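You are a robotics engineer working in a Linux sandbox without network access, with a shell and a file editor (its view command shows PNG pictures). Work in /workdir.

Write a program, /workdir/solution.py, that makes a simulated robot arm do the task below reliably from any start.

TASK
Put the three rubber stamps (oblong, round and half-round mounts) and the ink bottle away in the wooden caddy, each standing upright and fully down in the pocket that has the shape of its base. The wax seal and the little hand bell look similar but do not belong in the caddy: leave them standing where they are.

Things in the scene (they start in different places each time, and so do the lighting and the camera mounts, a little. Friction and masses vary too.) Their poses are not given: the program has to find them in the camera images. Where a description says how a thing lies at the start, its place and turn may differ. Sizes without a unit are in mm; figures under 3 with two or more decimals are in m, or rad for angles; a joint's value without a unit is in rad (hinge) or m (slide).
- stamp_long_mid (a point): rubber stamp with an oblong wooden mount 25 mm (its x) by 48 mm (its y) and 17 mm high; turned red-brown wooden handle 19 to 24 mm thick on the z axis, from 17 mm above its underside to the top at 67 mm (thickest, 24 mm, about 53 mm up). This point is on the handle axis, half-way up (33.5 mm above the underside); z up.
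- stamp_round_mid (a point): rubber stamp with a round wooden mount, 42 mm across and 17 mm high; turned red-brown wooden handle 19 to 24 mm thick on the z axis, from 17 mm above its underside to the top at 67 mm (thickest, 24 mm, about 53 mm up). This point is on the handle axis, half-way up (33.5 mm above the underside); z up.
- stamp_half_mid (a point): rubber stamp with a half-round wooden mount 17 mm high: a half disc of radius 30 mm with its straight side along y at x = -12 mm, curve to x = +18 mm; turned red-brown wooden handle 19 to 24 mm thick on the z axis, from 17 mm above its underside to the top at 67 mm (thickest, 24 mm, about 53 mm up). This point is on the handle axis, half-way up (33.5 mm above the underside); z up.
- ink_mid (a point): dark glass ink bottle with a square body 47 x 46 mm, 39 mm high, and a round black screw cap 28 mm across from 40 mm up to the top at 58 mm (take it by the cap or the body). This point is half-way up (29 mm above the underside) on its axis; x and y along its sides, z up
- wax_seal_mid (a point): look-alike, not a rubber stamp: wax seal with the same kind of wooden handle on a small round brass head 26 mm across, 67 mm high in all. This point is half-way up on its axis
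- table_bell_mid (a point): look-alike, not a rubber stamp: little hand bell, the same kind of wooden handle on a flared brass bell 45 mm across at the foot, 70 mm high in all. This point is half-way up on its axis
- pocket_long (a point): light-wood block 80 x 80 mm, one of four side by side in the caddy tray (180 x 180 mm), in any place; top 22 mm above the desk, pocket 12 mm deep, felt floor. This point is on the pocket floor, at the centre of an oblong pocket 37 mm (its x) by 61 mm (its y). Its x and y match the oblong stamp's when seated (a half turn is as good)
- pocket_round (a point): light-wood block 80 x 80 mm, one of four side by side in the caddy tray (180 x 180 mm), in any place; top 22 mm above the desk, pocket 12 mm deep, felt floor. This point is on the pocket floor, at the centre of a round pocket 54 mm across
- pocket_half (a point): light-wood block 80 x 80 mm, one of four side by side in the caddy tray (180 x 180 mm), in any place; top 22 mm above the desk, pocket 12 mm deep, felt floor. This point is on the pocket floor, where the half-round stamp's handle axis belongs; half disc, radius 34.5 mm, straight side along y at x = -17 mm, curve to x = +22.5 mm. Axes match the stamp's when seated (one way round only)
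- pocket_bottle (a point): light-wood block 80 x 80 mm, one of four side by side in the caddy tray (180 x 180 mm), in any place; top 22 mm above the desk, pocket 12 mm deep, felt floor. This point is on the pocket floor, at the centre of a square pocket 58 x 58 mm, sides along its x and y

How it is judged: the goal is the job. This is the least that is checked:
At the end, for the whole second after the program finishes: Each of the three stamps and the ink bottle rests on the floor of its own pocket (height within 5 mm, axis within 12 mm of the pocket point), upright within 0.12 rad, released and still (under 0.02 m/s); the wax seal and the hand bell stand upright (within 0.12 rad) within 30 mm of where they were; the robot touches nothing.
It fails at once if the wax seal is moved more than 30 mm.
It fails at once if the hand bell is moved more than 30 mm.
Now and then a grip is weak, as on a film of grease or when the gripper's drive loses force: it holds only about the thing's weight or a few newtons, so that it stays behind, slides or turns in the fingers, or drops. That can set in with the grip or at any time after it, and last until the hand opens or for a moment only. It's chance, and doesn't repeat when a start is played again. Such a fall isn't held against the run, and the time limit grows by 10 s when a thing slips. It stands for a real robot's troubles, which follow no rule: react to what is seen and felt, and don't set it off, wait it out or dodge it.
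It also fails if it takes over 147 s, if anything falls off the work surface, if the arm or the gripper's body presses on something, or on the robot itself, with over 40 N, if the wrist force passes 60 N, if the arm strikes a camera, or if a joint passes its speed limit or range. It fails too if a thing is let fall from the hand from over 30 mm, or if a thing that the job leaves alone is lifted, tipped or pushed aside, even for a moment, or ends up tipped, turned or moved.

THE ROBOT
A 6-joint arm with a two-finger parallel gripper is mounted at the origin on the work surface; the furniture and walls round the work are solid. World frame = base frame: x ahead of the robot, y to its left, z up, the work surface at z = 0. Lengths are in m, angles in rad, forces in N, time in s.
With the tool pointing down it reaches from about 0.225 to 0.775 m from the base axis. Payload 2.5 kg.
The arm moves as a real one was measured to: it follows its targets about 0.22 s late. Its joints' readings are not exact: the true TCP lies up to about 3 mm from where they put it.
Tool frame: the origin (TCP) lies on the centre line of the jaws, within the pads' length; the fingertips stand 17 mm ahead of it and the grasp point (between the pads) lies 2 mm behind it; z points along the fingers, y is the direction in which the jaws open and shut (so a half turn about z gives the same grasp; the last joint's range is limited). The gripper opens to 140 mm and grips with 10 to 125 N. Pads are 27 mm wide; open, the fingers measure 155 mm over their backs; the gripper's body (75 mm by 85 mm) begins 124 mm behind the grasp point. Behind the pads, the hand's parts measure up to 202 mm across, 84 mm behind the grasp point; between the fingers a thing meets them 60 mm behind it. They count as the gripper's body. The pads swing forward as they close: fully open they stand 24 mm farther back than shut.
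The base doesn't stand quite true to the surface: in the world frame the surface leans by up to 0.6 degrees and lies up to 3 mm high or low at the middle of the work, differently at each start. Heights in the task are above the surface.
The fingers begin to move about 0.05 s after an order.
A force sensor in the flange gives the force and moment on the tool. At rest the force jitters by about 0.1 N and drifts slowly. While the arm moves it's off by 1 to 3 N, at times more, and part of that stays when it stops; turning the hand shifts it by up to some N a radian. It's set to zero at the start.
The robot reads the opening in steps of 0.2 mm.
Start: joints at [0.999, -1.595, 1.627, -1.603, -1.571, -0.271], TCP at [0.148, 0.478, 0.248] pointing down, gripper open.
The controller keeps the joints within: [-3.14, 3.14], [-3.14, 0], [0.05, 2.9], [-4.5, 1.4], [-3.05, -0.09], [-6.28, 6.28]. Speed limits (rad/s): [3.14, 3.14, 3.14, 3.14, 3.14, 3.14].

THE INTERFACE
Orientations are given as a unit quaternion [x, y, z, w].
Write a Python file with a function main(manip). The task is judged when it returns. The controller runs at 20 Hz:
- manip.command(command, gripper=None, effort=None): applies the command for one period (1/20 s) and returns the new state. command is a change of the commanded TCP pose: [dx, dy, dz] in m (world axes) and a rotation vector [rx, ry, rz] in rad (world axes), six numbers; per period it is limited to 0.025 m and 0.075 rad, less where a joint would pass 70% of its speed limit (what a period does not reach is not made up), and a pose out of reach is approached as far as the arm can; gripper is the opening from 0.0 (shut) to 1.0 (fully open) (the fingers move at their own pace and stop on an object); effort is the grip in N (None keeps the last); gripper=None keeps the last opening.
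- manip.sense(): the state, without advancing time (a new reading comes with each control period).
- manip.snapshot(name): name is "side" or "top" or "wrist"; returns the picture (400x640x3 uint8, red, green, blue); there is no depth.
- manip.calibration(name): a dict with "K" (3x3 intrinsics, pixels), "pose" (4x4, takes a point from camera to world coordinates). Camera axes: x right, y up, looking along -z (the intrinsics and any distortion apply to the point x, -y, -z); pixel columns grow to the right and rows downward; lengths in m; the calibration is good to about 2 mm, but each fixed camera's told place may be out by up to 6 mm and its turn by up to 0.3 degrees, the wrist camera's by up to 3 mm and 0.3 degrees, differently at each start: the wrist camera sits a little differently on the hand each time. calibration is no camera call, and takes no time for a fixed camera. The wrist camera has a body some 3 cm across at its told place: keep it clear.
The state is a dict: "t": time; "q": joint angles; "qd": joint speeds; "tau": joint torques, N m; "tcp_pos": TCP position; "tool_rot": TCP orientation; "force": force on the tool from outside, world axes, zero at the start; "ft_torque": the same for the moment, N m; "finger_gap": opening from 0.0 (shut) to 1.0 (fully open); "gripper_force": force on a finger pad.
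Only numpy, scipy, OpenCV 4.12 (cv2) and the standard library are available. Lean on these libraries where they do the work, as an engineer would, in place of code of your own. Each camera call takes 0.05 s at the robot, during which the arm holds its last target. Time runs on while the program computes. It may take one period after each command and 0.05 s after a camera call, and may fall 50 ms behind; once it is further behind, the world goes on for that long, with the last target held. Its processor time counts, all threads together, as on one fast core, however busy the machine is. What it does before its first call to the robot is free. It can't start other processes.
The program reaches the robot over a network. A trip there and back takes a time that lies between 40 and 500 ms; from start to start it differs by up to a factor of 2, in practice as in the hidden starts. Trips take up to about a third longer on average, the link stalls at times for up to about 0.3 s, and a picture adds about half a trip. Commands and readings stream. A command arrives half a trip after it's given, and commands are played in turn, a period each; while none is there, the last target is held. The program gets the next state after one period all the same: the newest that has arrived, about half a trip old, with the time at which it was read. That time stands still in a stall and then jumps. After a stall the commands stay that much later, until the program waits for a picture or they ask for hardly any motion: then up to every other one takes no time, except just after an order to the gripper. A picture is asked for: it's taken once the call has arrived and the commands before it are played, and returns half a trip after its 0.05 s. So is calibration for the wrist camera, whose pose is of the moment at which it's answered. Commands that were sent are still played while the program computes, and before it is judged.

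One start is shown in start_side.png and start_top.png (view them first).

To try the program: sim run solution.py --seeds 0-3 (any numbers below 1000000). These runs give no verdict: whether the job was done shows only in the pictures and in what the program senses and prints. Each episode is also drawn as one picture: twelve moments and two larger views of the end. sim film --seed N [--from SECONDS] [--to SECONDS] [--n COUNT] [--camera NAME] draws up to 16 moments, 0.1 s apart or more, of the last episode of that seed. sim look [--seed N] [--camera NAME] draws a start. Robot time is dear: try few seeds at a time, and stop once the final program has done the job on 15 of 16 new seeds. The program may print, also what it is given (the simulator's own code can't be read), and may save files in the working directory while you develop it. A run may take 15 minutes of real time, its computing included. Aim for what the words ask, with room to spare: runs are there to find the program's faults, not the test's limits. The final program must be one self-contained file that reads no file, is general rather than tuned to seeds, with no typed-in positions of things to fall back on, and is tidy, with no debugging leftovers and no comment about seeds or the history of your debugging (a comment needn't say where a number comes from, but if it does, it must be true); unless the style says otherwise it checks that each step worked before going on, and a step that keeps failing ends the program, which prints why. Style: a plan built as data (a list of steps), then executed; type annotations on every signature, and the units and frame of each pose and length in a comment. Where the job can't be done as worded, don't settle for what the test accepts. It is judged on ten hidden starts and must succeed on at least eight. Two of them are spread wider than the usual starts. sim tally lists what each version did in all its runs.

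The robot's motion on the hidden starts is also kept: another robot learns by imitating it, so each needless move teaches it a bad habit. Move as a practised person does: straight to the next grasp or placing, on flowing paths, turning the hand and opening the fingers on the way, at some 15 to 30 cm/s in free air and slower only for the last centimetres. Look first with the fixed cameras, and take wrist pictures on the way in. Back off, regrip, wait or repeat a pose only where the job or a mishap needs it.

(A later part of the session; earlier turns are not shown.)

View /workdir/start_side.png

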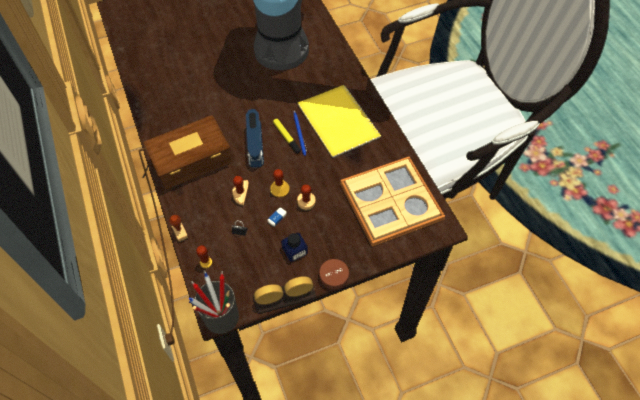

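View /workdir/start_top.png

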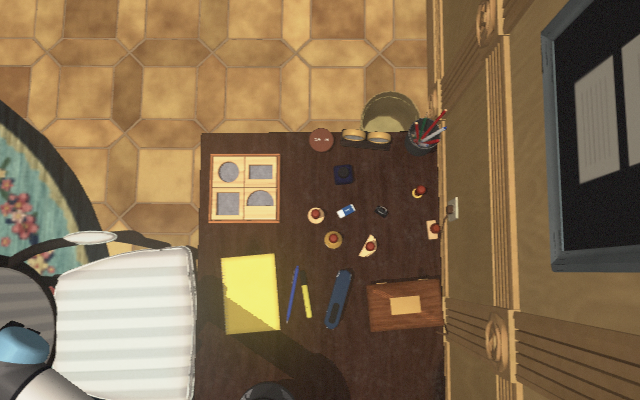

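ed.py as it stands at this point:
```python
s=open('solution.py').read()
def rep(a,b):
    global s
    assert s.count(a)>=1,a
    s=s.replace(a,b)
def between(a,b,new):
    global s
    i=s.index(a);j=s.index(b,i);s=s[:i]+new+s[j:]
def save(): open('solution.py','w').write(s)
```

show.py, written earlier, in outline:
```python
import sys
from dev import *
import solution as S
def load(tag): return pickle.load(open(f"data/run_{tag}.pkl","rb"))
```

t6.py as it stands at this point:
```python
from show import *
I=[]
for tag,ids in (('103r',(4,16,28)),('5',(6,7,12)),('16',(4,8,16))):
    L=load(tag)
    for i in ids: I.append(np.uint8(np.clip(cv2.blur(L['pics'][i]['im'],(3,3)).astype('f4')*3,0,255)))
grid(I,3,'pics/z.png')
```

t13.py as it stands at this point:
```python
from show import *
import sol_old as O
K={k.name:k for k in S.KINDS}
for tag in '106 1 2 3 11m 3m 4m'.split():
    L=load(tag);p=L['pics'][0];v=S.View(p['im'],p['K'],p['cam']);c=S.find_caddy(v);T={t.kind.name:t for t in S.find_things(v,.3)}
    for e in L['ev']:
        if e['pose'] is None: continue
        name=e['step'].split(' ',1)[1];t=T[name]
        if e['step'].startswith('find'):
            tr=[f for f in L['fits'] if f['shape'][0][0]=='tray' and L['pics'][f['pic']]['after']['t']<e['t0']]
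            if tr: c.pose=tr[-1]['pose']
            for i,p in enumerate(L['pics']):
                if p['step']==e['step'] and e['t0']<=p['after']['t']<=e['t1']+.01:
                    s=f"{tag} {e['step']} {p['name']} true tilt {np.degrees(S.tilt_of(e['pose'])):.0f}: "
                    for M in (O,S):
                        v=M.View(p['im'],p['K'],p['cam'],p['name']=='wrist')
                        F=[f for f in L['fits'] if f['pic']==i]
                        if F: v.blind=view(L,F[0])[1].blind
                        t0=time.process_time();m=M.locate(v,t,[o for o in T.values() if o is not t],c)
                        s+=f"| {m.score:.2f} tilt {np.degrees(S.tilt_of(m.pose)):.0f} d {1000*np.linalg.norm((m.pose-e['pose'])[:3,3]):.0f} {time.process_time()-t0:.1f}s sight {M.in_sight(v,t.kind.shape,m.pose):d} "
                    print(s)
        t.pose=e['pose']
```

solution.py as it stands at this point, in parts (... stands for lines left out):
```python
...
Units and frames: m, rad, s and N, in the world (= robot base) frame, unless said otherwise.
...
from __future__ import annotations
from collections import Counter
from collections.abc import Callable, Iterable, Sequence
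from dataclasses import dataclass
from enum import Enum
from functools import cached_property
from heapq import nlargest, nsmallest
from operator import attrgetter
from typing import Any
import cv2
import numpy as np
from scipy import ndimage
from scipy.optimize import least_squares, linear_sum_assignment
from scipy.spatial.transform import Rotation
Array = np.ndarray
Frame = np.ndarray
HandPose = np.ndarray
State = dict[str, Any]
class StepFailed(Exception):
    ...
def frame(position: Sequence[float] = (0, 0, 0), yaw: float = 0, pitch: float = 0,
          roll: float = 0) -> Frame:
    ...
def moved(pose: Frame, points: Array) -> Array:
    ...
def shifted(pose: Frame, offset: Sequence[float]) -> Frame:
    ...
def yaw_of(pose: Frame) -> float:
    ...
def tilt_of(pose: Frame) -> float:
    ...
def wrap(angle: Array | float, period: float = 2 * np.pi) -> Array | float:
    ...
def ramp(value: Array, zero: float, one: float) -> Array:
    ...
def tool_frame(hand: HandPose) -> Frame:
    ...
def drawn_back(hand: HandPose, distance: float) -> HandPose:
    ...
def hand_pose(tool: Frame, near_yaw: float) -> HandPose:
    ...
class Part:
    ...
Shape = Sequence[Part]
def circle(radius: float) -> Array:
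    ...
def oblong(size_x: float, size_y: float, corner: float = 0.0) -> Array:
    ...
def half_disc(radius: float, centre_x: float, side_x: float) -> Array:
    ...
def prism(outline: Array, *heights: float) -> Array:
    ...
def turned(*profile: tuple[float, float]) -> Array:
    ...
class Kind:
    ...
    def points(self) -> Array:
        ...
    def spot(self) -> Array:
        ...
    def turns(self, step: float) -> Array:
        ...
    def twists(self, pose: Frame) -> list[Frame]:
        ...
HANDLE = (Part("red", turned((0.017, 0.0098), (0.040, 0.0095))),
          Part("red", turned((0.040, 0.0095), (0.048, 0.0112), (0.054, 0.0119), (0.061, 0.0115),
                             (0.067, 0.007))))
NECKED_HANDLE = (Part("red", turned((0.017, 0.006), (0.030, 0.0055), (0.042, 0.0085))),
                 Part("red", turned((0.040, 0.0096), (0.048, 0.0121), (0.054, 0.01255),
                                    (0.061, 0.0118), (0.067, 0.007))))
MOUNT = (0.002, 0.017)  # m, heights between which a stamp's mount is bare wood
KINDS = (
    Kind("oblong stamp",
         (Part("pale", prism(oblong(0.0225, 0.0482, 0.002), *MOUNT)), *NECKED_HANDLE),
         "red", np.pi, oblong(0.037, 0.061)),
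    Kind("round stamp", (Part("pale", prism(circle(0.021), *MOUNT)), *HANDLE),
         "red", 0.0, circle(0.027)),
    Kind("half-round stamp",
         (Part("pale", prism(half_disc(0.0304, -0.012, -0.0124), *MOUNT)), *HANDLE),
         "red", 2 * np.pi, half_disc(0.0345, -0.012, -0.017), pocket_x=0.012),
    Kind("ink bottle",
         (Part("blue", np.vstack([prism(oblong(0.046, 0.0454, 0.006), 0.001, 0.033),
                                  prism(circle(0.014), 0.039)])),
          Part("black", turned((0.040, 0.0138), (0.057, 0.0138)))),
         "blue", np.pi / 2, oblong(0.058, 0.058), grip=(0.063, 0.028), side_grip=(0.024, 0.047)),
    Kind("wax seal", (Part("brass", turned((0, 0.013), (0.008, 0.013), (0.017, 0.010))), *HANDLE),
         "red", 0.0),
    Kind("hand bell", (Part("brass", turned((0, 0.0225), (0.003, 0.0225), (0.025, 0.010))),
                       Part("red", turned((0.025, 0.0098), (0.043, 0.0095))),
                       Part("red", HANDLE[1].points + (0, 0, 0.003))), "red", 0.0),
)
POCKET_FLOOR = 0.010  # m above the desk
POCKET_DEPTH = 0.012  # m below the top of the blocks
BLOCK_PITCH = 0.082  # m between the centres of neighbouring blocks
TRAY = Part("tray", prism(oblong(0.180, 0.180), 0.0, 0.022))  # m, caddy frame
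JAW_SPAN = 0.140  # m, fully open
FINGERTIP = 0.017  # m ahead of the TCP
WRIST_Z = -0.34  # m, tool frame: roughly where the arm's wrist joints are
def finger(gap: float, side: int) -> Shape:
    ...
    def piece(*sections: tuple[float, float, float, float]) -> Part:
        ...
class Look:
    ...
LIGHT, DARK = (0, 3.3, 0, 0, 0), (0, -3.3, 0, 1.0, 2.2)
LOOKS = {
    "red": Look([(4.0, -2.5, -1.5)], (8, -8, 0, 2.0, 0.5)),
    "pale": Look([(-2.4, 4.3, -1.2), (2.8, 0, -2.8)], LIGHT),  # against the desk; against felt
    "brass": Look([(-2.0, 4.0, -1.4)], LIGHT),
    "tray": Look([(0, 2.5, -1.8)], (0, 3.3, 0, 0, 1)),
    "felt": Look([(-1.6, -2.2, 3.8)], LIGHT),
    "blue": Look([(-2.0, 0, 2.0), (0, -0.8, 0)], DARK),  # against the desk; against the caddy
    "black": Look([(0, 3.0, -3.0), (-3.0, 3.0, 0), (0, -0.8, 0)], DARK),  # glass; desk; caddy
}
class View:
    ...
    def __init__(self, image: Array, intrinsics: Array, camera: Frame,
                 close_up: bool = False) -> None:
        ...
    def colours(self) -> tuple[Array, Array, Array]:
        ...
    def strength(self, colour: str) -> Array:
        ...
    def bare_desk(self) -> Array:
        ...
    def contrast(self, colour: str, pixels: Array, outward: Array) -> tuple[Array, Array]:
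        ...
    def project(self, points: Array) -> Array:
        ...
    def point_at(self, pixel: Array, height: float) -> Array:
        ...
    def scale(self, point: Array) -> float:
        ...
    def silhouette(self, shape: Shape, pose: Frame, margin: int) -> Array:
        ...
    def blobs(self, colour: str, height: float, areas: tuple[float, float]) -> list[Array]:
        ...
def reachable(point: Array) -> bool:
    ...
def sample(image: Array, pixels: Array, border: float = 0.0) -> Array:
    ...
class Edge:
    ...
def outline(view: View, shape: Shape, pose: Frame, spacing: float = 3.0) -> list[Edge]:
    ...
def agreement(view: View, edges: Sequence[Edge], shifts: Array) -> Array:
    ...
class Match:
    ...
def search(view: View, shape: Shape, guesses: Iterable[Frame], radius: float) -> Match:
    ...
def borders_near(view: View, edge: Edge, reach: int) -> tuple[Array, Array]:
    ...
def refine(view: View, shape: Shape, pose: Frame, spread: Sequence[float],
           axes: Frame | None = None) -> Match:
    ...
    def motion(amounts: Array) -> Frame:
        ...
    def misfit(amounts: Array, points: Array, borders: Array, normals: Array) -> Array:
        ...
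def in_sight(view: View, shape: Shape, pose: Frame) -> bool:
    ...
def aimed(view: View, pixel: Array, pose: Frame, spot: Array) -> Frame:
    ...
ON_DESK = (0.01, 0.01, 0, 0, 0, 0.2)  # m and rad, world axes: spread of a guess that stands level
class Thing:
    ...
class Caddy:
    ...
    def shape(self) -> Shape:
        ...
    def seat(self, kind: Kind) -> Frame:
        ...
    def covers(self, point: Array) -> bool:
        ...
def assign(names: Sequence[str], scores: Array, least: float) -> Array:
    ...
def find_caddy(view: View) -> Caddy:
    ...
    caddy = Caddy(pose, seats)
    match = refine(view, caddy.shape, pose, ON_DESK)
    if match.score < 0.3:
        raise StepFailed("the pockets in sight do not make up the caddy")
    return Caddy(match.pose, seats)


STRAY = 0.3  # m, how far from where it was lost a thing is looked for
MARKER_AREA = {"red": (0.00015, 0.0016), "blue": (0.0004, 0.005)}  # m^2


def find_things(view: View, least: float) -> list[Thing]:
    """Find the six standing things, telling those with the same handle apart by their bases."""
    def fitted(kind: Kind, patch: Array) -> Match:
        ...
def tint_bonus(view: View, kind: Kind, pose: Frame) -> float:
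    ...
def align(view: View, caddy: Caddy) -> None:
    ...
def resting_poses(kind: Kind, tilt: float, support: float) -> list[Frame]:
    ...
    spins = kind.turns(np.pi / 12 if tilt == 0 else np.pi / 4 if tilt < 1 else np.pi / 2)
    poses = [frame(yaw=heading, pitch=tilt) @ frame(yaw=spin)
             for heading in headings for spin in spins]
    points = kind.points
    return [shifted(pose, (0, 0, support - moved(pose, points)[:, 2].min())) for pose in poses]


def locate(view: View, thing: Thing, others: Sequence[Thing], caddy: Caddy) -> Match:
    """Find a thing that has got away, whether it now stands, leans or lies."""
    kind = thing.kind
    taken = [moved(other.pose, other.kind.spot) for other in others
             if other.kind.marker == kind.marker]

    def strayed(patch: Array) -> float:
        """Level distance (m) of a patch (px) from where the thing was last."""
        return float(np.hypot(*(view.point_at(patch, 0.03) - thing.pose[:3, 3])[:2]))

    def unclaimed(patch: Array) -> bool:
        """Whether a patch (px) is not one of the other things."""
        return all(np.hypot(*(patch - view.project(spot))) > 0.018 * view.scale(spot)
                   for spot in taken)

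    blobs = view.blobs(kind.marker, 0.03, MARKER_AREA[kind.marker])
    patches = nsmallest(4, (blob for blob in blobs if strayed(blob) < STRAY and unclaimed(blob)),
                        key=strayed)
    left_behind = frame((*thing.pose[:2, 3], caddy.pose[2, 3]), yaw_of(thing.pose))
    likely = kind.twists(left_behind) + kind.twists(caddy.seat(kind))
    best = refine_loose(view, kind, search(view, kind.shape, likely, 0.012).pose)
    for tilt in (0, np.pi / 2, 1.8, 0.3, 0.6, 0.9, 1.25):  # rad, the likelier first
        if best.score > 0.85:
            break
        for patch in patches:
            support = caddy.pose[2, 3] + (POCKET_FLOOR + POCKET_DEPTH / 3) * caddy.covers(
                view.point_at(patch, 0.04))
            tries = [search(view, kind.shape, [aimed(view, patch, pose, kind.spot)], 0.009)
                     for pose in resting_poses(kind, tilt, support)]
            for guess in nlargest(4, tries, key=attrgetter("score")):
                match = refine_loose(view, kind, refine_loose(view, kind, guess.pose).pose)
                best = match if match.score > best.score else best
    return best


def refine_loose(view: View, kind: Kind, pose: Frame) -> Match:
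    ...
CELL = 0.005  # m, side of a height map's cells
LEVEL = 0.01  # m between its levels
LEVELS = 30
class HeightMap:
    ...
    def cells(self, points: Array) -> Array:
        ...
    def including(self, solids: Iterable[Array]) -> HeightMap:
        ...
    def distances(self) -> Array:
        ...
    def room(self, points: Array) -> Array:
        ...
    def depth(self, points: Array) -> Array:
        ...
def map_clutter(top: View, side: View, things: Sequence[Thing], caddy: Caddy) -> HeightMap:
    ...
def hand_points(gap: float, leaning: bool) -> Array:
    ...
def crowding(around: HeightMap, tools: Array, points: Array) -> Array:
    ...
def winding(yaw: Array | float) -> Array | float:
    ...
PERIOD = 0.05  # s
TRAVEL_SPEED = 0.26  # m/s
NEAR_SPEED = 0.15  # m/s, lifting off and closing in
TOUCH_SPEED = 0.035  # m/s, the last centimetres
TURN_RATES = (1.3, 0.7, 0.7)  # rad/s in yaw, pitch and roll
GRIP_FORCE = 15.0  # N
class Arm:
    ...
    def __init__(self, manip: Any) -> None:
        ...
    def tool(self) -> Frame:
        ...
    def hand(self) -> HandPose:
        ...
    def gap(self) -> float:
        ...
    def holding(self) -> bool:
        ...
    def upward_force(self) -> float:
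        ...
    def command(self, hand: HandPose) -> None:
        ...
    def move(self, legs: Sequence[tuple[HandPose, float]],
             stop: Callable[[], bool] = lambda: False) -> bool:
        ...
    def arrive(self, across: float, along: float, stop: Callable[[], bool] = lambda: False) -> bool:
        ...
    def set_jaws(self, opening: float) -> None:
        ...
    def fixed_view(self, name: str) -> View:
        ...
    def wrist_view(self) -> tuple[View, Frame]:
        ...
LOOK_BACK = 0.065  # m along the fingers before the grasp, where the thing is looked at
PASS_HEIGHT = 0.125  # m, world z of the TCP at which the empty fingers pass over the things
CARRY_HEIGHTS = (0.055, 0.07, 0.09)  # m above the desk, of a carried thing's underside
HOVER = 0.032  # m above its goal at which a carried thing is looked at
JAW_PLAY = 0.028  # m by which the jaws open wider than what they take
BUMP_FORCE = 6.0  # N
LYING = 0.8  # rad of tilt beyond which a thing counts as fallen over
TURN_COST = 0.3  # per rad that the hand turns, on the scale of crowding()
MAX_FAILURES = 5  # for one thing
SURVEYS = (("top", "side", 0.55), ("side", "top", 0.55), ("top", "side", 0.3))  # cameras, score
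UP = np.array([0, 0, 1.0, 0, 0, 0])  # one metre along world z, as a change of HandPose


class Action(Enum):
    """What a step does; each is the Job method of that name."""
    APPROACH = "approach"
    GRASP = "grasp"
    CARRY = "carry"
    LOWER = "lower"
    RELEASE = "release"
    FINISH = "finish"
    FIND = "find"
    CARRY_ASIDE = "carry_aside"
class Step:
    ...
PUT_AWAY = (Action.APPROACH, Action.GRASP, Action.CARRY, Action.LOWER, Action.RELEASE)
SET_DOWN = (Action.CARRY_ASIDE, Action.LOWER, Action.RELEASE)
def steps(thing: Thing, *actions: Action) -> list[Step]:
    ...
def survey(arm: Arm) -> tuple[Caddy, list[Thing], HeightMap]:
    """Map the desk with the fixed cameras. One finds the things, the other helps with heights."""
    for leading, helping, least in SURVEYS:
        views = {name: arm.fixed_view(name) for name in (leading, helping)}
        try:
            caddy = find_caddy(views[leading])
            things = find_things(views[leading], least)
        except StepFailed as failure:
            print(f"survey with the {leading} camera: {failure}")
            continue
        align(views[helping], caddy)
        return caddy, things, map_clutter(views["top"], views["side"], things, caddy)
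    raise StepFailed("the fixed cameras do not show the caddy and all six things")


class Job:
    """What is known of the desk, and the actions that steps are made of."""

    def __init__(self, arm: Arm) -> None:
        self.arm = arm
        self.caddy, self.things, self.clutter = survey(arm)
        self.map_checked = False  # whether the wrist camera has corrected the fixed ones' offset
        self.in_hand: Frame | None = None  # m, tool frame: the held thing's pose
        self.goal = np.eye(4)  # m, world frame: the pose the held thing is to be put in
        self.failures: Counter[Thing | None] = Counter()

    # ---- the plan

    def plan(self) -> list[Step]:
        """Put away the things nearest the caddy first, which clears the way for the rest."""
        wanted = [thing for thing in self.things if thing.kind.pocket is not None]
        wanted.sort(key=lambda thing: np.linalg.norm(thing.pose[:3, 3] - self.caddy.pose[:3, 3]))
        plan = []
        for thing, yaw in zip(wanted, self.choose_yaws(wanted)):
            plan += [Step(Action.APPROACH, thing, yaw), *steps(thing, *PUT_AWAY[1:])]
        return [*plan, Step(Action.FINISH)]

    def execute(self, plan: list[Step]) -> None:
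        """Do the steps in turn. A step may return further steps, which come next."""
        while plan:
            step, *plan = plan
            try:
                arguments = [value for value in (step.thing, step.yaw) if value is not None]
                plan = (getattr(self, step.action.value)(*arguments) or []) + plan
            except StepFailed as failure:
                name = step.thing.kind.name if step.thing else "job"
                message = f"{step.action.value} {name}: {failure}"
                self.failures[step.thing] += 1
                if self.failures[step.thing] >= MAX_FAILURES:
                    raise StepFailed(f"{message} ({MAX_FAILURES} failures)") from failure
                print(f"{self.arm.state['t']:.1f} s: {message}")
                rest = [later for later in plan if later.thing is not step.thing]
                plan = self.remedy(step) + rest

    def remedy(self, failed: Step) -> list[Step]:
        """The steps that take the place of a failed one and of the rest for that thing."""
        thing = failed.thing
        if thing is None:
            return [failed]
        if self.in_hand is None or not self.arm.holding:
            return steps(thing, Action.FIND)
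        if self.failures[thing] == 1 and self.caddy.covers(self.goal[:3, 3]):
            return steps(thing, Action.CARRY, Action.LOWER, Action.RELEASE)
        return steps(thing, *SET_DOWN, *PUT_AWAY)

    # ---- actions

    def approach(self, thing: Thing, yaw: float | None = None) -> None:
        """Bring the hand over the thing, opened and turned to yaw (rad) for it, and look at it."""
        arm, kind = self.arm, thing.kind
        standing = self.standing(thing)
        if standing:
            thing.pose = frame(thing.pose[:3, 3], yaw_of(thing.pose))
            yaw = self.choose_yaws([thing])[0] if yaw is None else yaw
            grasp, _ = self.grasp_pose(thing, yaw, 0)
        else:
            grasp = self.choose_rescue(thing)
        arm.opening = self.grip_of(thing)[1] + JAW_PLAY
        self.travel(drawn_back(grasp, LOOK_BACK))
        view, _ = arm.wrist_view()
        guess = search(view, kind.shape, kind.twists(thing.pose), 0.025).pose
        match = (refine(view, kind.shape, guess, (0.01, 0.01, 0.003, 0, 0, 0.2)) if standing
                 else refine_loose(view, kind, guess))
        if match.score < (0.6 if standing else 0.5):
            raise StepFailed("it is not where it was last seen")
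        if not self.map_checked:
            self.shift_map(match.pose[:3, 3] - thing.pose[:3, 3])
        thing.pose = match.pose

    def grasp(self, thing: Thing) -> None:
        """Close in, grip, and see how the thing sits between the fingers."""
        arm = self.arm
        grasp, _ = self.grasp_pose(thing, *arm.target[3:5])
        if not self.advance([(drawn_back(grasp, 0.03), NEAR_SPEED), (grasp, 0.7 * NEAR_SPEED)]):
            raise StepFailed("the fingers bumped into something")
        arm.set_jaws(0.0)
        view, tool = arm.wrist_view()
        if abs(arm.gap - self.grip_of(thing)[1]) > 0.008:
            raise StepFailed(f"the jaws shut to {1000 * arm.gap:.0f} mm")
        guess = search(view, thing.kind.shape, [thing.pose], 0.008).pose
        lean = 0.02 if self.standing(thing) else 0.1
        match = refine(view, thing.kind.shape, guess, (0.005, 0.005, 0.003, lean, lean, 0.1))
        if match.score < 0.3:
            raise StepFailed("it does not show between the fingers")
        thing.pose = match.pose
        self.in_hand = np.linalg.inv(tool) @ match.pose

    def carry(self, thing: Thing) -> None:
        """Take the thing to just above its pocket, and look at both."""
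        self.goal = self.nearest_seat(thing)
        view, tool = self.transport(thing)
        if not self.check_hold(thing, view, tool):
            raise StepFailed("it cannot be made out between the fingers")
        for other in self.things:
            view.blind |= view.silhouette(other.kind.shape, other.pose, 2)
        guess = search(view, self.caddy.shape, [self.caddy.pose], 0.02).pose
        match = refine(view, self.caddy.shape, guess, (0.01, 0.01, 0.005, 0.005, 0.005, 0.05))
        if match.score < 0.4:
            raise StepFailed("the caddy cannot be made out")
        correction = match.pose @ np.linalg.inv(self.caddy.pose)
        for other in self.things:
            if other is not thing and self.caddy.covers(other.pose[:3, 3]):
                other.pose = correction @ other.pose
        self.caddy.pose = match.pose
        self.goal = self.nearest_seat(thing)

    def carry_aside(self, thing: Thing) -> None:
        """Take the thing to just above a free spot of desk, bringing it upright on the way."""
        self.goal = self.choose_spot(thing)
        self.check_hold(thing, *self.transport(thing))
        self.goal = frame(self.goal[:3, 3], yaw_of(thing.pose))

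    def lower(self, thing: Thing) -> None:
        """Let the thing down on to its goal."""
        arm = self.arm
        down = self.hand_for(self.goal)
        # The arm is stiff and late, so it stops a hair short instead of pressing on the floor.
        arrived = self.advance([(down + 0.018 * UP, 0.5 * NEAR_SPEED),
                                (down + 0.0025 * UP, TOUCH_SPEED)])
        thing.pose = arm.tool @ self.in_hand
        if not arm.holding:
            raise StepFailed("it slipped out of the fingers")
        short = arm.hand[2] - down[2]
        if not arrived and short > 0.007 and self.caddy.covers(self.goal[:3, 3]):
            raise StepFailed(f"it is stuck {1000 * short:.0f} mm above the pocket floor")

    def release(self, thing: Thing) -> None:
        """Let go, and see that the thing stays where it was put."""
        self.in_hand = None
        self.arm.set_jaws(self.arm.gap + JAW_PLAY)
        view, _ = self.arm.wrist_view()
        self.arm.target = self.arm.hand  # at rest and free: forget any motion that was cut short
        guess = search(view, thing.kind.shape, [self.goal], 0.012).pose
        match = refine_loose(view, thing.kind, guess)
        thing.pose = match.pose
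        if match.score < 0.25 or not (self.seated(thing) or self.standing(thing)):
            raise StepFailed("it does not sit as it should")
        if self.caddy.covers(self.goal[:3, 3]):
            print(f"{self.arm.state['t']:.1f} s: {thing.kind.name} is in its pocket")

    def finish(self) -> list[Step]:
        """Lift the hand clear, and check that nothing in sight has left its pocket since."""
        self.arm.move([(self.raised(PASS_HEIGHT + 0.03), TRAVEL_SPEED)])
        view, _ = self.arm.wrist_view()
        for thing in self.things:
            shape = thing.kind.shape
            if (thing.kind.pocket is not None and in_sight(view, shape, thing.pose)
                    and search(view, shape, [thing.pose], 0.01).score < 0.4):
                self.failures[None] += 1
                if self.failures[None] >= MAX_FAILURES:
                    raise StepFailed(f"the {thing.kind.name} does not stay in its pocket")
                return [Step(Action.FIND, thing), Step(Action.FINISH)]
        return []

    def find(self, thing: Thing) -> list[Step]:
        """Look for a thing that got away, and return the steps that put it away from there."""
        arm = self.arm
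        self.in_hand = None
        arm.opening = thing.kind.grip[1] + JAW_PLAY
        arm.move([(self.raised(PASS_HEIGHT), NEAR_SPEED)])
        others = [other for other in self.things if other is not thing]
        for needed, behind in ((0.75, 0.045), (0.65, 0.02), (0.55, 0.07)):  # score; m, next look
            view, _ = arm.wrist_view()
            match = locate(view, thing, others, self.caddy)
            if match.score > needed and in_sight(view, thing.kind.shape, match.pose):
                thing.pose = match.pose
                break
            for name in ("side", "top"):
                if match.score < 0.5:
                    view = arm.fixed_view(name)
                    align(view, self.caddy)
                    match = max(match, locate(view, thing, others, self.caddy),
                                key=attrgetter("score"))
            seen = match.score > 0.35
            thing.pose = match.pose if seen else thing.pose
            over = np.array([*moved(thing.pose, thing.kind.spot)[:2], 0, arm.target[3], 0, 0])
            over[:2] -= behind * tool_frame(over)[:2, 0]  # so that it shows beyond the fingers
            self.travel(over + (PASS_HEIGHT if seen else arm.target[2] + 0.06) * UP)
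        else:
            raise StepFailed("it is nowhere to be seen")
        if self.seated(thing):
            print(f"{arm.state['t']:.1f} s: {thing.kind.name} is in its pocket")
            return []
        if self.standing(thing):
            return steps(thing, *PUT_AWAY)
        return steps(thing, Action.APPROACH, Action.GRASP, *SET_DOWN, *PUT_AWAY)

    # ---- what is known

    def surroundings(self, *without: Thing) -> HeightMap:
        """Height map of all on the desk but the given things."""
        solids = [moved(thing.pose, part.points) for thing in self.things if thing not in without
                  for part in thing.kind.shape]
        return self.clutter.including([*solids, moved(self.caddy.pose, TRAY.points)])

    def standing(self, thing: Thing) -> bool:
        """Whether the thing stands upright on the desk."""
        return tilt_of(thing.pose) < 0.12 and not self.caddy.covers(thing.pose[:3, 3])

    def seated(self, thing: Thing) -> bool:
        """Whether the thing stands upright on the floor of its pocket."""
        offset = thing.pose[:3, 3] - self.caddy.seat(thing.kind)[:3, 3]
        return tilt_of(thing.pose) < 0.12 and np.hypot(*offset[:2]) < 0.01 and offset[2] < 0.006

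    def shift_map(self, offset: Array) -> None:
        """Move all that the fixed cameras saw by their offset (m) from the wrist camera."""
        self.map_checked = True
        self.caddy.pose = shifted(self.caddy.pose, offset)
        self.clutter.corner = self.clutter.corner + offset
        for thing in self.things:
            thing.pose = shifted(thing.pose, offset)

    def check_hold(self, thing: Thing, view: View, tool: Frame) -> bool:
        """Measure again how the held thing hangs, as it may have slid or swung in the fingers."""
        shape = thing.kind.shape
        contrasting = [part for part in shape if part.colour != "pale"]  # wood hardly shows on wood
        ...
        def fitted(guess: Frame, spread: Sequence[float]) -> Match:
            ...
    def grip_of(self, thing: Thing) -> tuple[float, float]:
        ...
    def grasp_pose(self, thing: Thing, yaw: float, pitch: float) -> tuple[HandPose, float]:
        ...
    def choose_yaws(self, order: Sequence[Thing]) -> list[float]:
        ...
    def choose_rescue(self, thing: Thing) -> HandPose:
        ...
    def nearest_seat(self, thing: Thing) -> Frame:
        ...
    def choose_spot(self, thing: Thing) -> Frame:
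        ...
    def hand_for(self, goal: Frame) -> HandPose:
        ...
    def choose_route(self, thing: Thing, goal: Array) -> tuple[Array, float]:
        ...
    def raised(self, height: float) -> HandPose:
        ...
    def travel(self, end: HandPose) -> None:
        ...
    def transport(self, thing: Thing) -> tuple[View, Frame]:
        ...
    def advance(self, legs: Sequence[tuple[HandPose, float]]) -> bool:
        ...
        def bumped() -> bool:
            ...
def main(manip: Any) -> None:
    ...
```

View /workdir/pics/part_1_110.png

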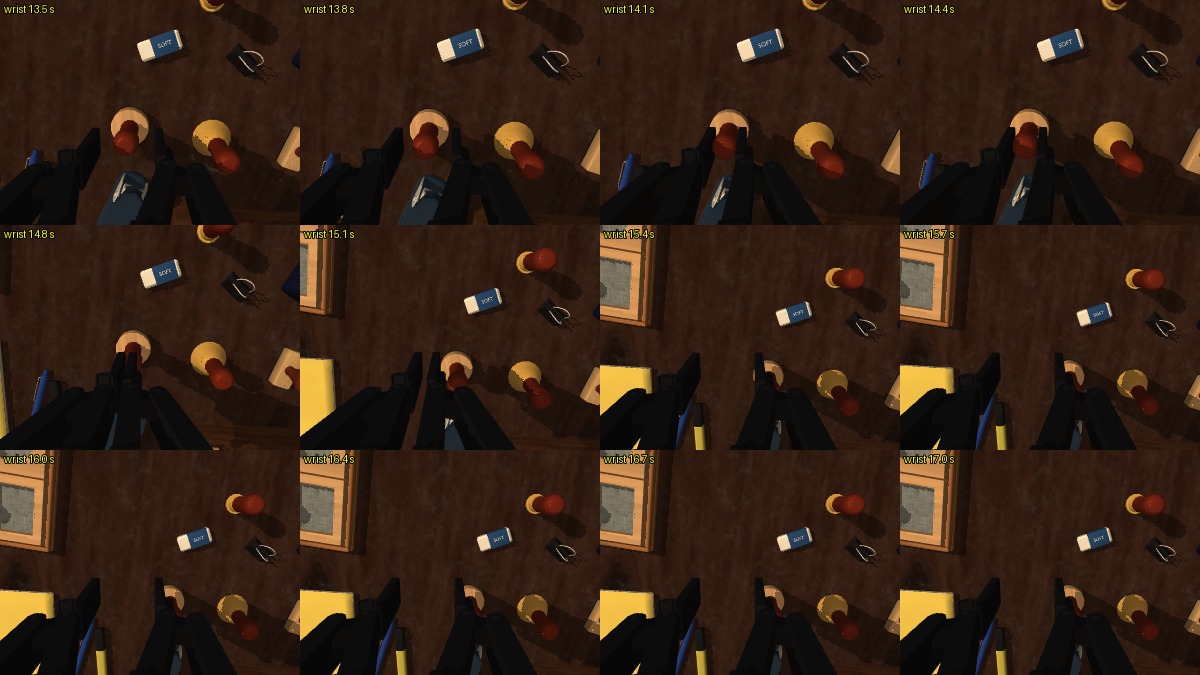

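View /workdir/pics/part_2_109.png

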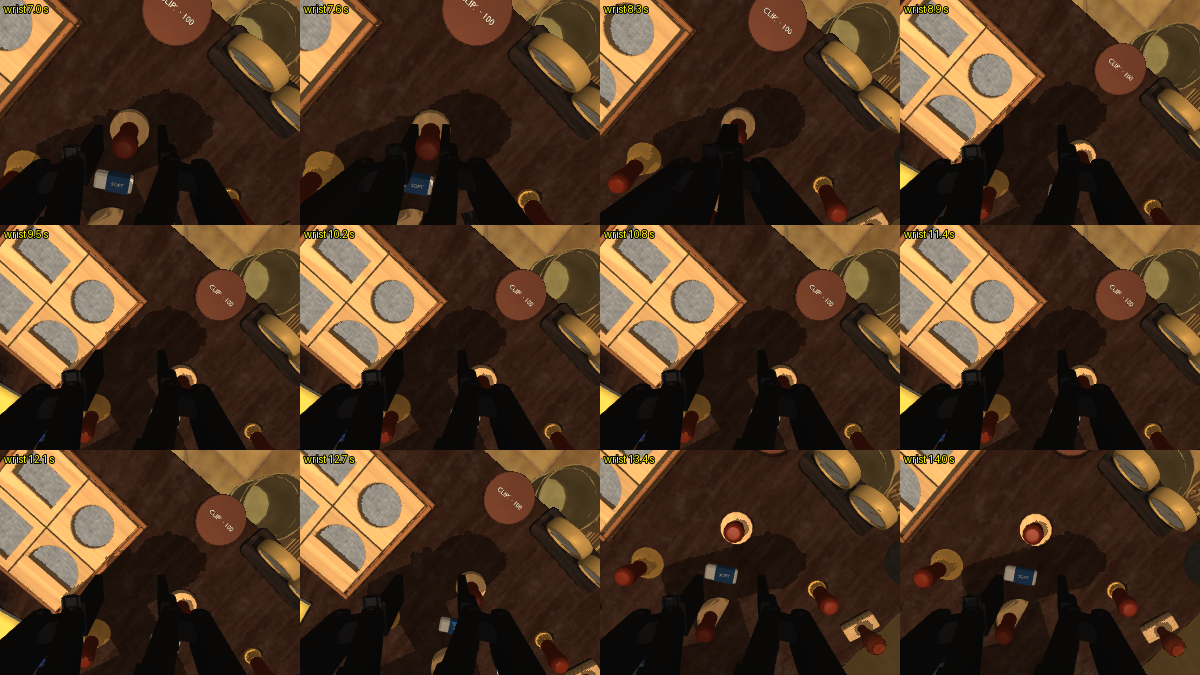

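```bash
cd /workdir && cat > e9.py <<'E'
from ed import *
rep('''def locate(view: View, thing: Thing, others: Sequence[Thing], caddy: Caddy) -> Match:
    """Find a thing that has got away, whether it now stands, leans or lies."""''','''def locate(view: View, thing: Thing, others: Sequence[Thing], caddy: Caddy,
           clutter: HeightMap) -> Match:
    """Find a thing that has got away, whether it now stands, leans or lies."""''')
between('''    def unclaimed(patch''','''    left_behind =''','''    def possible(patch: Array) -> bool:
        """Whether a patch (px) is near enough, over the desk, and not one of the other things."""
        return (strayed(patch) < STRAY and clutter.depth(view.point_at(patch, 0.03)[None])[0] < 0.02
                and all(np.hypot(*(patch - view.project(spot))) > 0.018 * view.scale(spot)
                        for spot in taken))

    blobs = view.blobs(kind.marker, 0.03, MARKER_AREA[kind.marker])
    patches = nsmallest(4, filter(possible, blobs), key=strayed)
''')
rep("STRAY = 0.3  # m","STRAY = 0.2  # m")
save()
E
python3 e9.py; cat > t14.py <<'E'
from show import *
import collections
R=collections.defaultdict(list);I=[]
for tag in '106 103r 16 1 5 2 3 11m'.split():
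    L=load(tag);v,w=[S.View(p['im'],p['K'],p['cam']) for p in L['pics'][:2]]
    c=S.find_caddy(v);T={t.kind.name:t for t in S.find_things(v,.3)};S.align(w,c);cl=S.map_clutter(v,w,list(T.values()),c)
    def test(view,cam,at,ks,im):
        for k in ks:
            if S.np.hypot(*(T[k.name].pose-c.seat(k))[:2,3])<.02: continue
            m=S.locate(view,S.Thing(k,S.frame((*at,.05))),list(T.values()),c,cl)
            if min(np.hypot(*(m.pose-t.pose)[:2,3]) for t in T.values())<.012 and S.tilt_of(m.pose)<.3: continue
            R[cam,k.marker].append(round(m.score,2))
            if m.score>.55: I.append(draw(S,im,view,[(k.shape,m.pose)],view.project(S.moved(m.pose,(0,0,.03))),(134,134),2)); cv2.putText(I[-1],f"{tag} {cam} {m.score:.2f}",(5,15),0,.5,(255,255,255))
    test(v,'top',(.52,-.05),S.KINDS[1:4:2],L['pics'][0]['im']);test(w,'side',(.52,-.05),S.KINDS[1:4:2],L['pics'][1]['im']);test(w,'side',(.52,-.3),S.KINDS[0:4:3],L['pics'][1]['im'])
    seen=set();first=True
    for n,f in enumerate(L['fits']):
        st,name=f['step'].split(' ',1)
        if f['shape'][0][0]=='tray': c.pose=f['pose'];continue
        if st in('find','stage'): continue
        if first:
            d=f['pose'][:3,3]-T[name].pose[:3,3];first=False;c.pose=S.shifted(c.pose,d);cl.corner=cl.corner+d
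            for t in T.values(): t.pose=S.shifted(t.pose,d)
        T[name].pose=f['pose']
        if st in('approach','carry') and f['pic'] not in seen:
            seen.add(f['pic']);p,u=view(L,f);test(u,'wrist',f['pose'][:2,3]+(.03,.03),[S.KINDS[len(seen)%3],S.KINDS[3]],p['im'])
for k,x in R.items(): print(k,len(x),sorted(x)[-12:])
if I: grid(I,6,'pics/z.png')
E
time python3 t14.py
```

```text
('top', 'red') 8 [0.07, 0.08, 0.11, 0.13, 0.14, 0.14, 0.17, 0.17]
('top', 'blue') 8 [0.06, 0.07, 0.07, 0.08, 0.08, 0.1, 0.11, 0.14]
('side', 'red') 16 [0.11, 0.13, 0.14, 0.15, 0.55, 0.6, 0.61, 0.61, 0.62, 0.62, 0.63, 0.64]
('side', 'blue') 16 [0.07, 0.08, 0.08, 0.13, 0.16, 0.17, 0.18, 0.2, 0.22, 0.23, 0.25, 0.51]
('wrist', 'red') 37 [0.29, 0.29, 0.34, 0.35, 0.35, 0.36, 0.4, 0.42, 0.44, 0.48, 0.49, 0.69]
('wrist', 'blue') 28 [0.17, 0.17, 0.18, 0.19, 0.2, 0.21, 0.23, 0.25, 0.25, 0.26, 0.3, 0.33]

real	0m34.478s
user	0m34.818s
sys	0m0.161s
```

View /workdir/pics/z.png

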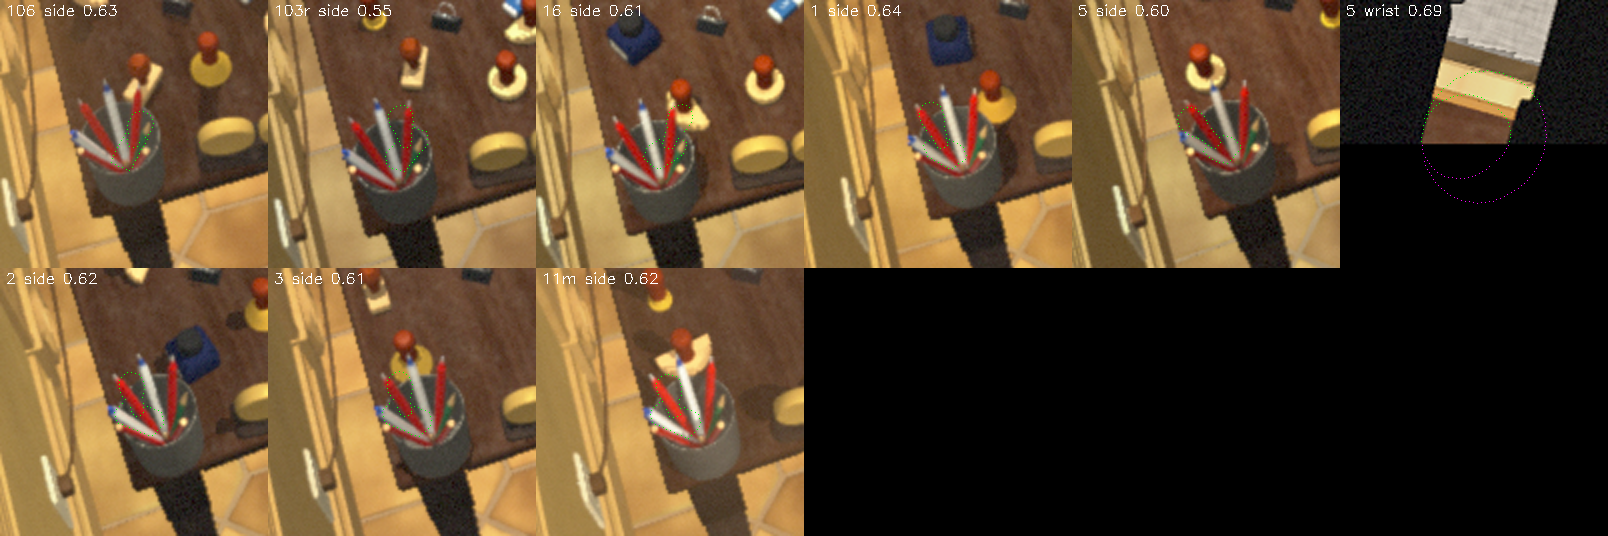

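```bash
cd /workdir && cat > e10.py <<'E'
from ed import *
between('''    def possible(patch''','''    blobs = view.blobs(kind.marker, 0.03''','''    def possible(patch: Array) -> bool:
        """Whether a patch (px) is near enough, and neither clutter nor one of the other things."""
        sight_line = np.array([view.point_at(patch, height) for height in (0.03, 0.06, 0.09, 0.12)])
        return (strayed(patch) < STRAY and clutter.depth(sight_line).max() < 0.02
                and all(np.hypot(*(patch - view.project(spot))) > 0.018 * view.scale(spot)
                        for spot in taken))

''')
between('''        arm.opening = thing.kind.grip[1] + JAW_PLAY
        arm.move([(self.raised(PASS_HEIGHT), NEAR_SPEED)])''','''        if self.seated(thing):
            print''','''        arm.opening = thing.kind.grip[1] + JAW_PLAY
        thing.pose = self.look_for(thing)
''')
rep('''    # ---- what is known

''','''    # ---- what is known

    def look_for(self, thing: Thing) -> Frame:
        """The pose of a lost thing, looked for from above where it was lost, then from higher."""
        arm = self.arm
        others = [other for other in self.things if other is not thing]
        place = moved(thing.pose, thing.kind.spot)  # m, world frame
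        for height, needed in SEARCHES:
            self.travel(np.array([*place[:2], height, arm.target[3], 0, 0]))
            view, _ = arm.wrist_view()
            match = locate(view, thing, others, self.caddy, self.clutter)
            if match.score > needed and in_sight(view, thing.kind.shape, match.pose):
                return match.pose
            for name in ("side", "top"):
                if match.score < 0.7:
                    view = arm.fixed_view(name)
                    align(view, self.caddy)
                    match = max(match, locate(view, thing, others, self.caddy, self.clutter),
                                key=attrgetter("score"))
            if match.score > 0.55:
                place = moved(match.pose, thing.kind.spot)
        raise StepFailed("it is nowhere to be seen")

''')
rep('''SURVEYS = (''','''SEARCHES = ((PASS_HEIGHT, 0.75), (0.18, 0.7), (0.24, 0.6))  # m, world z of the TCP; score needed
SURVEYS = (''')
save()
E
python3 e10.py; pyflakes solution.py; awk 'length>100{print FNR": "length": "$0}' solution.py; python3 t14.py
sed -i "s/c=S.find_caddy(v);T={t.kind.name:t for t in S.find_things(v,.3)}/c=S.find_caddy(v);T={t.kind.name:t for t in S.find_things(v,.3)};p=L['pics'][1];w=S.View(p['im'],p['K'],p['cam']);S.align(w,c);cl=S.map_clutter(v,w,list(T.values()),c)/; s/for M in (O,S)/for M in (S,)/; s/if o is not t\],c)/if o is not t],c,cl)/" t13.py; python3 t13.py;  sed -n '/def travel/,/def advance/p' solution.py
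```

```text
('top', 'red') 8 [0.07, 0.08, 0.11, 0.13, 0.14, 0.14, 0.17, 0.17]
('top', 'blue') 8 [0.06, 0.07, 0.07, 0.08, 0.08, 0.1, 0.11, 0.14]
('side', 'red') 16 [0.08, 0.08, 0.08, 0.09, 0.1, 0.11, 0.12, 0.13, 0.14, 0.15, 0.15, 0.61]
('side', 'blue') 16 [0.07, 0.08, 0.08, 0.13, 0.16, 0.17, 0.18, 0.2, 0.22, 0.23, 0.25, 0.51]
('wrist', 'red') 37 [0.21, 0.23, 0.29, 0.29, 0.34, 0.35, 0.35, 0.36, 0.4, 0.44, 0.48, 0.69]
('wrist', 'blue') 28 [0.17, 0.17, 0.18, 0.19, 0.2, 0.21, 0.23, 0.25, 0.25, 0.26, 0.3, 0.33]
106 find oblong stamp wrist true tilt 1: | 0.99 tilt 1 d 1 0.0s sight 1 
106 find half-round stamp wrist true tilt 0: | 0.80 tilt 0 d 2 0.0s sight 1 
106 find half-round stamp side true tilt 0: | 0.78 tilt 12 d 4 0.8s sight 1 
106 find half-round stamp wrist true tilt 0: | 0.99 tilt 0 d 1 0.0s sight 1 
11m find oblong stamp wrist true tilt 88: | 0.98 tilt 88 d 0 0.2s sight 1 
3m find half-round stamp wrist true tilt 65: | 0.26 tilt 8 d 16 0.0s sight 1 
3m find half-round stamp wrist true tilt 62: | 0.81 tilt 62 d 0 1.2s sight 1 
3m find half-round stamp wrist true tilt 61: | 0.82 tilt 62 d 3 1.2s sight 1 
3m find half-round stamp wrist true tilt 64: | 0.82 tilt 61 d 9 1.2s sight 1 
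4m find half-round stamp wrist true tilt 89: | 1.00 tilt 88 d 2 0.5s sight 1 
4m find round stamp wrist true tilt 83: | 0.13 tilt 6 d 21 0.0s sight 0 
4m find round stamp wrist true tilt 83: | 0.12 tilt 0 d 18 0.0s sight 1 
    def travel(self, end: HandPose) -> None:
        """Take the empty hand up, across and down to a pose."""
        arch = 0.01 * ramp(np.hypot(*(end - self.arm.target)[:2]), 0.04, 0.1)  # m
        self.arm.move([(self.raised(PASS_HEIGHT), 0.8 * TRAVEL_SPEED),
                       (end + (max(PASS_HEIGHT - end[2], 0) + arch) * UP, TRAVEL_SPEED),
                       (end, NEAR_SPEED)])

    def transport(self, thing: Thing) -> tuple[View, Frame]:
        """Lift the held thing, take it to just above the goal, and take a wrist picture."""
        arm = self.arm
        down = self.hand_for(self.goal)
        bow, height = self.choose_route(thing, self.goal[:3, 3])
        start, end = arm.target.copy(), down.copy()
        start[2] = end[2] = down[2] + self.caddy.pose[2, 3] - self.goal[2, 3] + height
        route = np.linspace(start, end, len(bow)) + np.pad(bow, ((0, 0), (0, 4)))
        legs = [(start, NEAR_SPEED), *((hand, TRAVEL_SPEED) for hand in route[1:]),
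                (down + HOVER * UP, NEAR_SPEED)]
        if arm.move(legs, stop=lambda: not arm.holding):
            seen = arm.wrist_view()
            if arm.holding:
                return seen
        thing.pose = arm.tool @ self.in_hand
        raise StepFailed("it slipped out of the fingers")

    def advance(self, legs: Sequence[tuple[HandPose, float]]) -> bool:
```

```bash
cd /workdir && cat > t15.py <<'E'
from show import *
L=load('4m');v,w=[S.View(p['im'],p['K'],p['cam']) for p in L['pics'][:2]]
c=S.find_caddy(v);T=S.find_things(v,.3);S.align(w,c);cl=S.map_clutter(v,w,T,c)
for e in L['ev']:
    if 'round stamp' in e['step'] and 'half' not in e['step']: print(e['step'],e['pose'][:3,3])
f=[f for f in L['fits'] if f['step']=='find round stamp'][-1];p,u=view(L,f)
for b in u.blobs('red',.03,S.MARKER_AREA['red']):
    print(b,u.point_at(b,.03)*1000,1000*cl.depth(np.array([u.point_at(b,h) for h in(.03,.06,.09,.12)])))
h=cv2.resize(np.uint8(np.clip(cl.heights/.15,0,1)*255)[::-1,::-1],None,fx=3,fy=3,interpolation=0)
for q in S.moved(c.pose,S.TRAY.points):
    i,j,_=cl.cells(q);cv2.circle(h,(int(3*(279-j)),int(3*(179-i))),3,128,-1)
cv2.imwrite('pics/z.png',h)
E
python3 t15.py
```

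View /workdir/pics/z.png

```text
approach round stamp [ 0.4 -0.2 -0. ]
grasp round stamp [ 0.4 -0.2 -0. ]
find round stamp [0.5 0.1 0. ]
approach round stamp [0.5 0.1 0. ]
grasp round stamp [0.5 0.1 0. ]
carry_aside round stamp [ 0.6 -0.2  0. ]
lower round stamp [ 0.6 -0.2  0. ]
release round stamp [ 0.6 -0.2  0. ]
approach round stamp [ 0.6 -0.2 -0. ]
grasp round stamp [ 0.6 -0.2 -0. ]
carry round stamp [0.5 0.1 0. ]
lower round stamp [0.5 0.1 0. ]
release round stamp [0.5 0.1 0. ]
[26.1 15.1] [604.4 231.3  30. ] [ 270.  240.  210. -120.]
[330.   89.7] [563.1  36.1  30. ] [ -30.  -60.  -90. -120.]
[283.6 206.6] [482.2  66.3  30. ] [ -30.  -60.  -90. -120.]
[560.3 260.2] [ 446.9 -135.7   30. ] [ -30.  -60.  -90. -120.]
```

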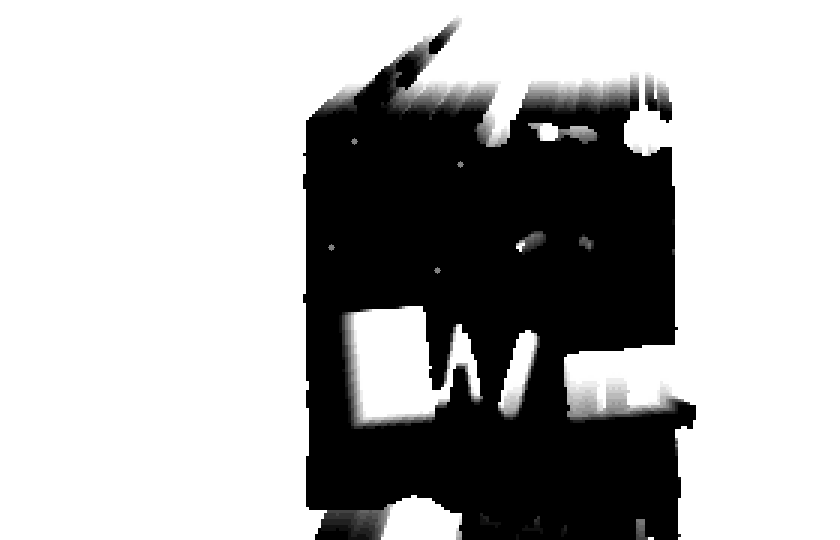

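```bash
cd /workdir && cat > e11.py <<'E'
from ed import *
rep('''def locate(view: View, thing: Thing, others: Sequence[Thing], caddy: Caddy,
           clutter: HeightMap) -> Match:''','''def locate(view: View, thing: Thing, others: Sequence[Thing], caddy: Caddy) -> Match:''')
between('''    def possible(patch''','''    blobs = view.blobs(kind.marker, 0.03''','''    def possible(patch: Array) -> bool:
        """Whether a patch (px) is near enough, and not one of the other things."""
        return strayed(patch) < STRAY and all(
            np.hypot(*(patch - view.project(spot))) > 0.018 * view.scale(spot) for spot in taken)

''')
between('''            match = locate(view, thing, others, self.caddy, self.clutter)''','''        raise StepFailed("it is nowhere''','''            match = locate(view, thing, others, self.caddy)
            if match.score > needed and in_sight(view, thing.kind.shape, match.pose):
                return match.pose
            for name in ("side", "top"):
                if match.score < GLIMPSE:
                    view = arm.fixed_view(name)
                    align(view, self.caddy)
                    match = locate(view, thing, others, self.caddy)
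            glimpsed = moved(match.pose, thing.kind.spot)
            hand_room = self.clutter.room(np.array([(*glimpsed[:2], height)]))[0]
            if match.score >= GLIMPSE and hand_room > 0.06:
                place = glimpsed
''')
rep('''SURVEYS = (''','''GLIMPSE = 0.65  # score from which a match is worth moving the hand for a better look
SURVEYS = (''')
save()
E
python3 e11.py; pyflakes solution.py; sed -i 's/list(T.values()),c,cl)/list(T.values()),c)/; s/f\[.pose.\]\[:2,3\]+(.03,.03)/f["pose"][:2,3]+(.03,-.03)/' t14.py; python3 t14.py; sed -i 's/,c,cl)/,c)/; s/t0=time.process_time();/t0=time.process_time();t.pose=S.shifted(t.pose,(e["pose"]-t.pose)[:3,3]*(tag=="4m")*.8);/' t13.py; python3 t13.py;  sed -n '/def look_for/,/def surroundings/p' solution.py
```

View /workdir/pics/z.png

```text
('top', 'red') 8 [0.07, 0.13, 0.14, 0.15, 0.17, 0.17, 0.21, 0.24]
('top', 'blue') 8 [0.06, 0.07, 0.07, 0.08, 0.08, 0.1, 0.11, 0.14]
('side', 'red') 16 [0.11, 0.13, 0.17, 0.24, 0.56, 0.6, 0.61, 0.61, 0.62, 0.62, 0.63, 0.64]
('side', 'blue') 16 [0.08, 0.08, 0.13, 0.16, 0.2, 0.25, 0.45, 0.47, 0.5, 0.51, 0.52, 0.54]
('wrist', 'red') 37 [0.35, 0.36, 0.36, 0.42, 0.43, 0.44, 0.48, 0.55, 0.57, 0.59, 0.69, 0.72]
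('wrist', 'blue') 28 [0.26, 0.26, 0.29, 0.3, 0.33, 0.35, 0.36, 0.43, 0.49, 0.58, 0.62, 0.67]
106 find oblong stamp wrist true tilt 1: | 0.99 tilt 1 d 1 0.0s sight 1 
106 find half-round stamp wrist true tilt 0: | 0.80 tilt 0 d 2 0.0s sight 1 
106 find half-round stamp side true tilt 0: | 0.78 tilt 12 d 4 3.2s sight 1 
106 find half-round stamp wrist true tilt 0: | 0.99 tilt 0 d 1 0.0s sight 1 
11m find oblong stamp wrist true tilt 88: | 0.98 tilt 88 d 0 0.2s sight 1 
3m find half-round stamp wrist true tilt 65: | 0.26 tilt 8 d 16 0.0s sight 1 
3m find half-round stamp wrist true tilt 62: | 0.81 tilt 62 d 0 3.5s sight 1 
3m find half-round stamp wrist true tilt 61: | 0.82 tilt 62 d 3 1.1s sight 1 
3m find half-round stamp wrist true tilt 64: | 0.82 tilt 61 d 9 1.2s sight 1 
4m find half-round stamp wrist true tilt 89: | 1.00 tilt 88 d 2 0.3s sight 1 
4m find round stamp wrist true tilt 83: | 0.67 tilt 54 d 68 0.5s sight 0 
4m find round stamp wrist true tilt 83: | 0.86 tilt 84 d 3 0.4s sight 1 
    def look_for(self, thing: Thing) -> Frame:
        """The pose of a lost thing, looked for from above where it was lost, then from higher."""
        arm = self.arm
        others = [other for other in self.things if other is not thing]
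        place = moved(thing.pose, thing.kind.spot)  # m, world frame
        for height, needed in SEARCHES:
            self.travel(np.array([*place[:2], height, arm.target[3], 0, 0]))
            view, _ = arm.wrist_view()
            match = locate(view, thing, others, self.caddy)
            if match.score > needed and in_sight(view, thing.kind.shape, match.pose):
                return match.pose
            for name in ("side", "top"):
                if match.score < GLIMPSE:
                    view = arm.fixed_view(name)
                    align(view, self.caddy)
                    match = locate(view, thing, others, self.caddy)
            glimpsed = moved(match.pose, thing.kind.spot)
            hand_room = self.clutter.room(np.array([(*glimpsed[:2], height)]))[0]
            if match.score >= GLIMPSE and hand_room > 0.06:
                place = glimpsed
        raise StepFailed("it is nowhere to be seen")

    def surroundings(self, *without: Thing) -> HeightMap:
```

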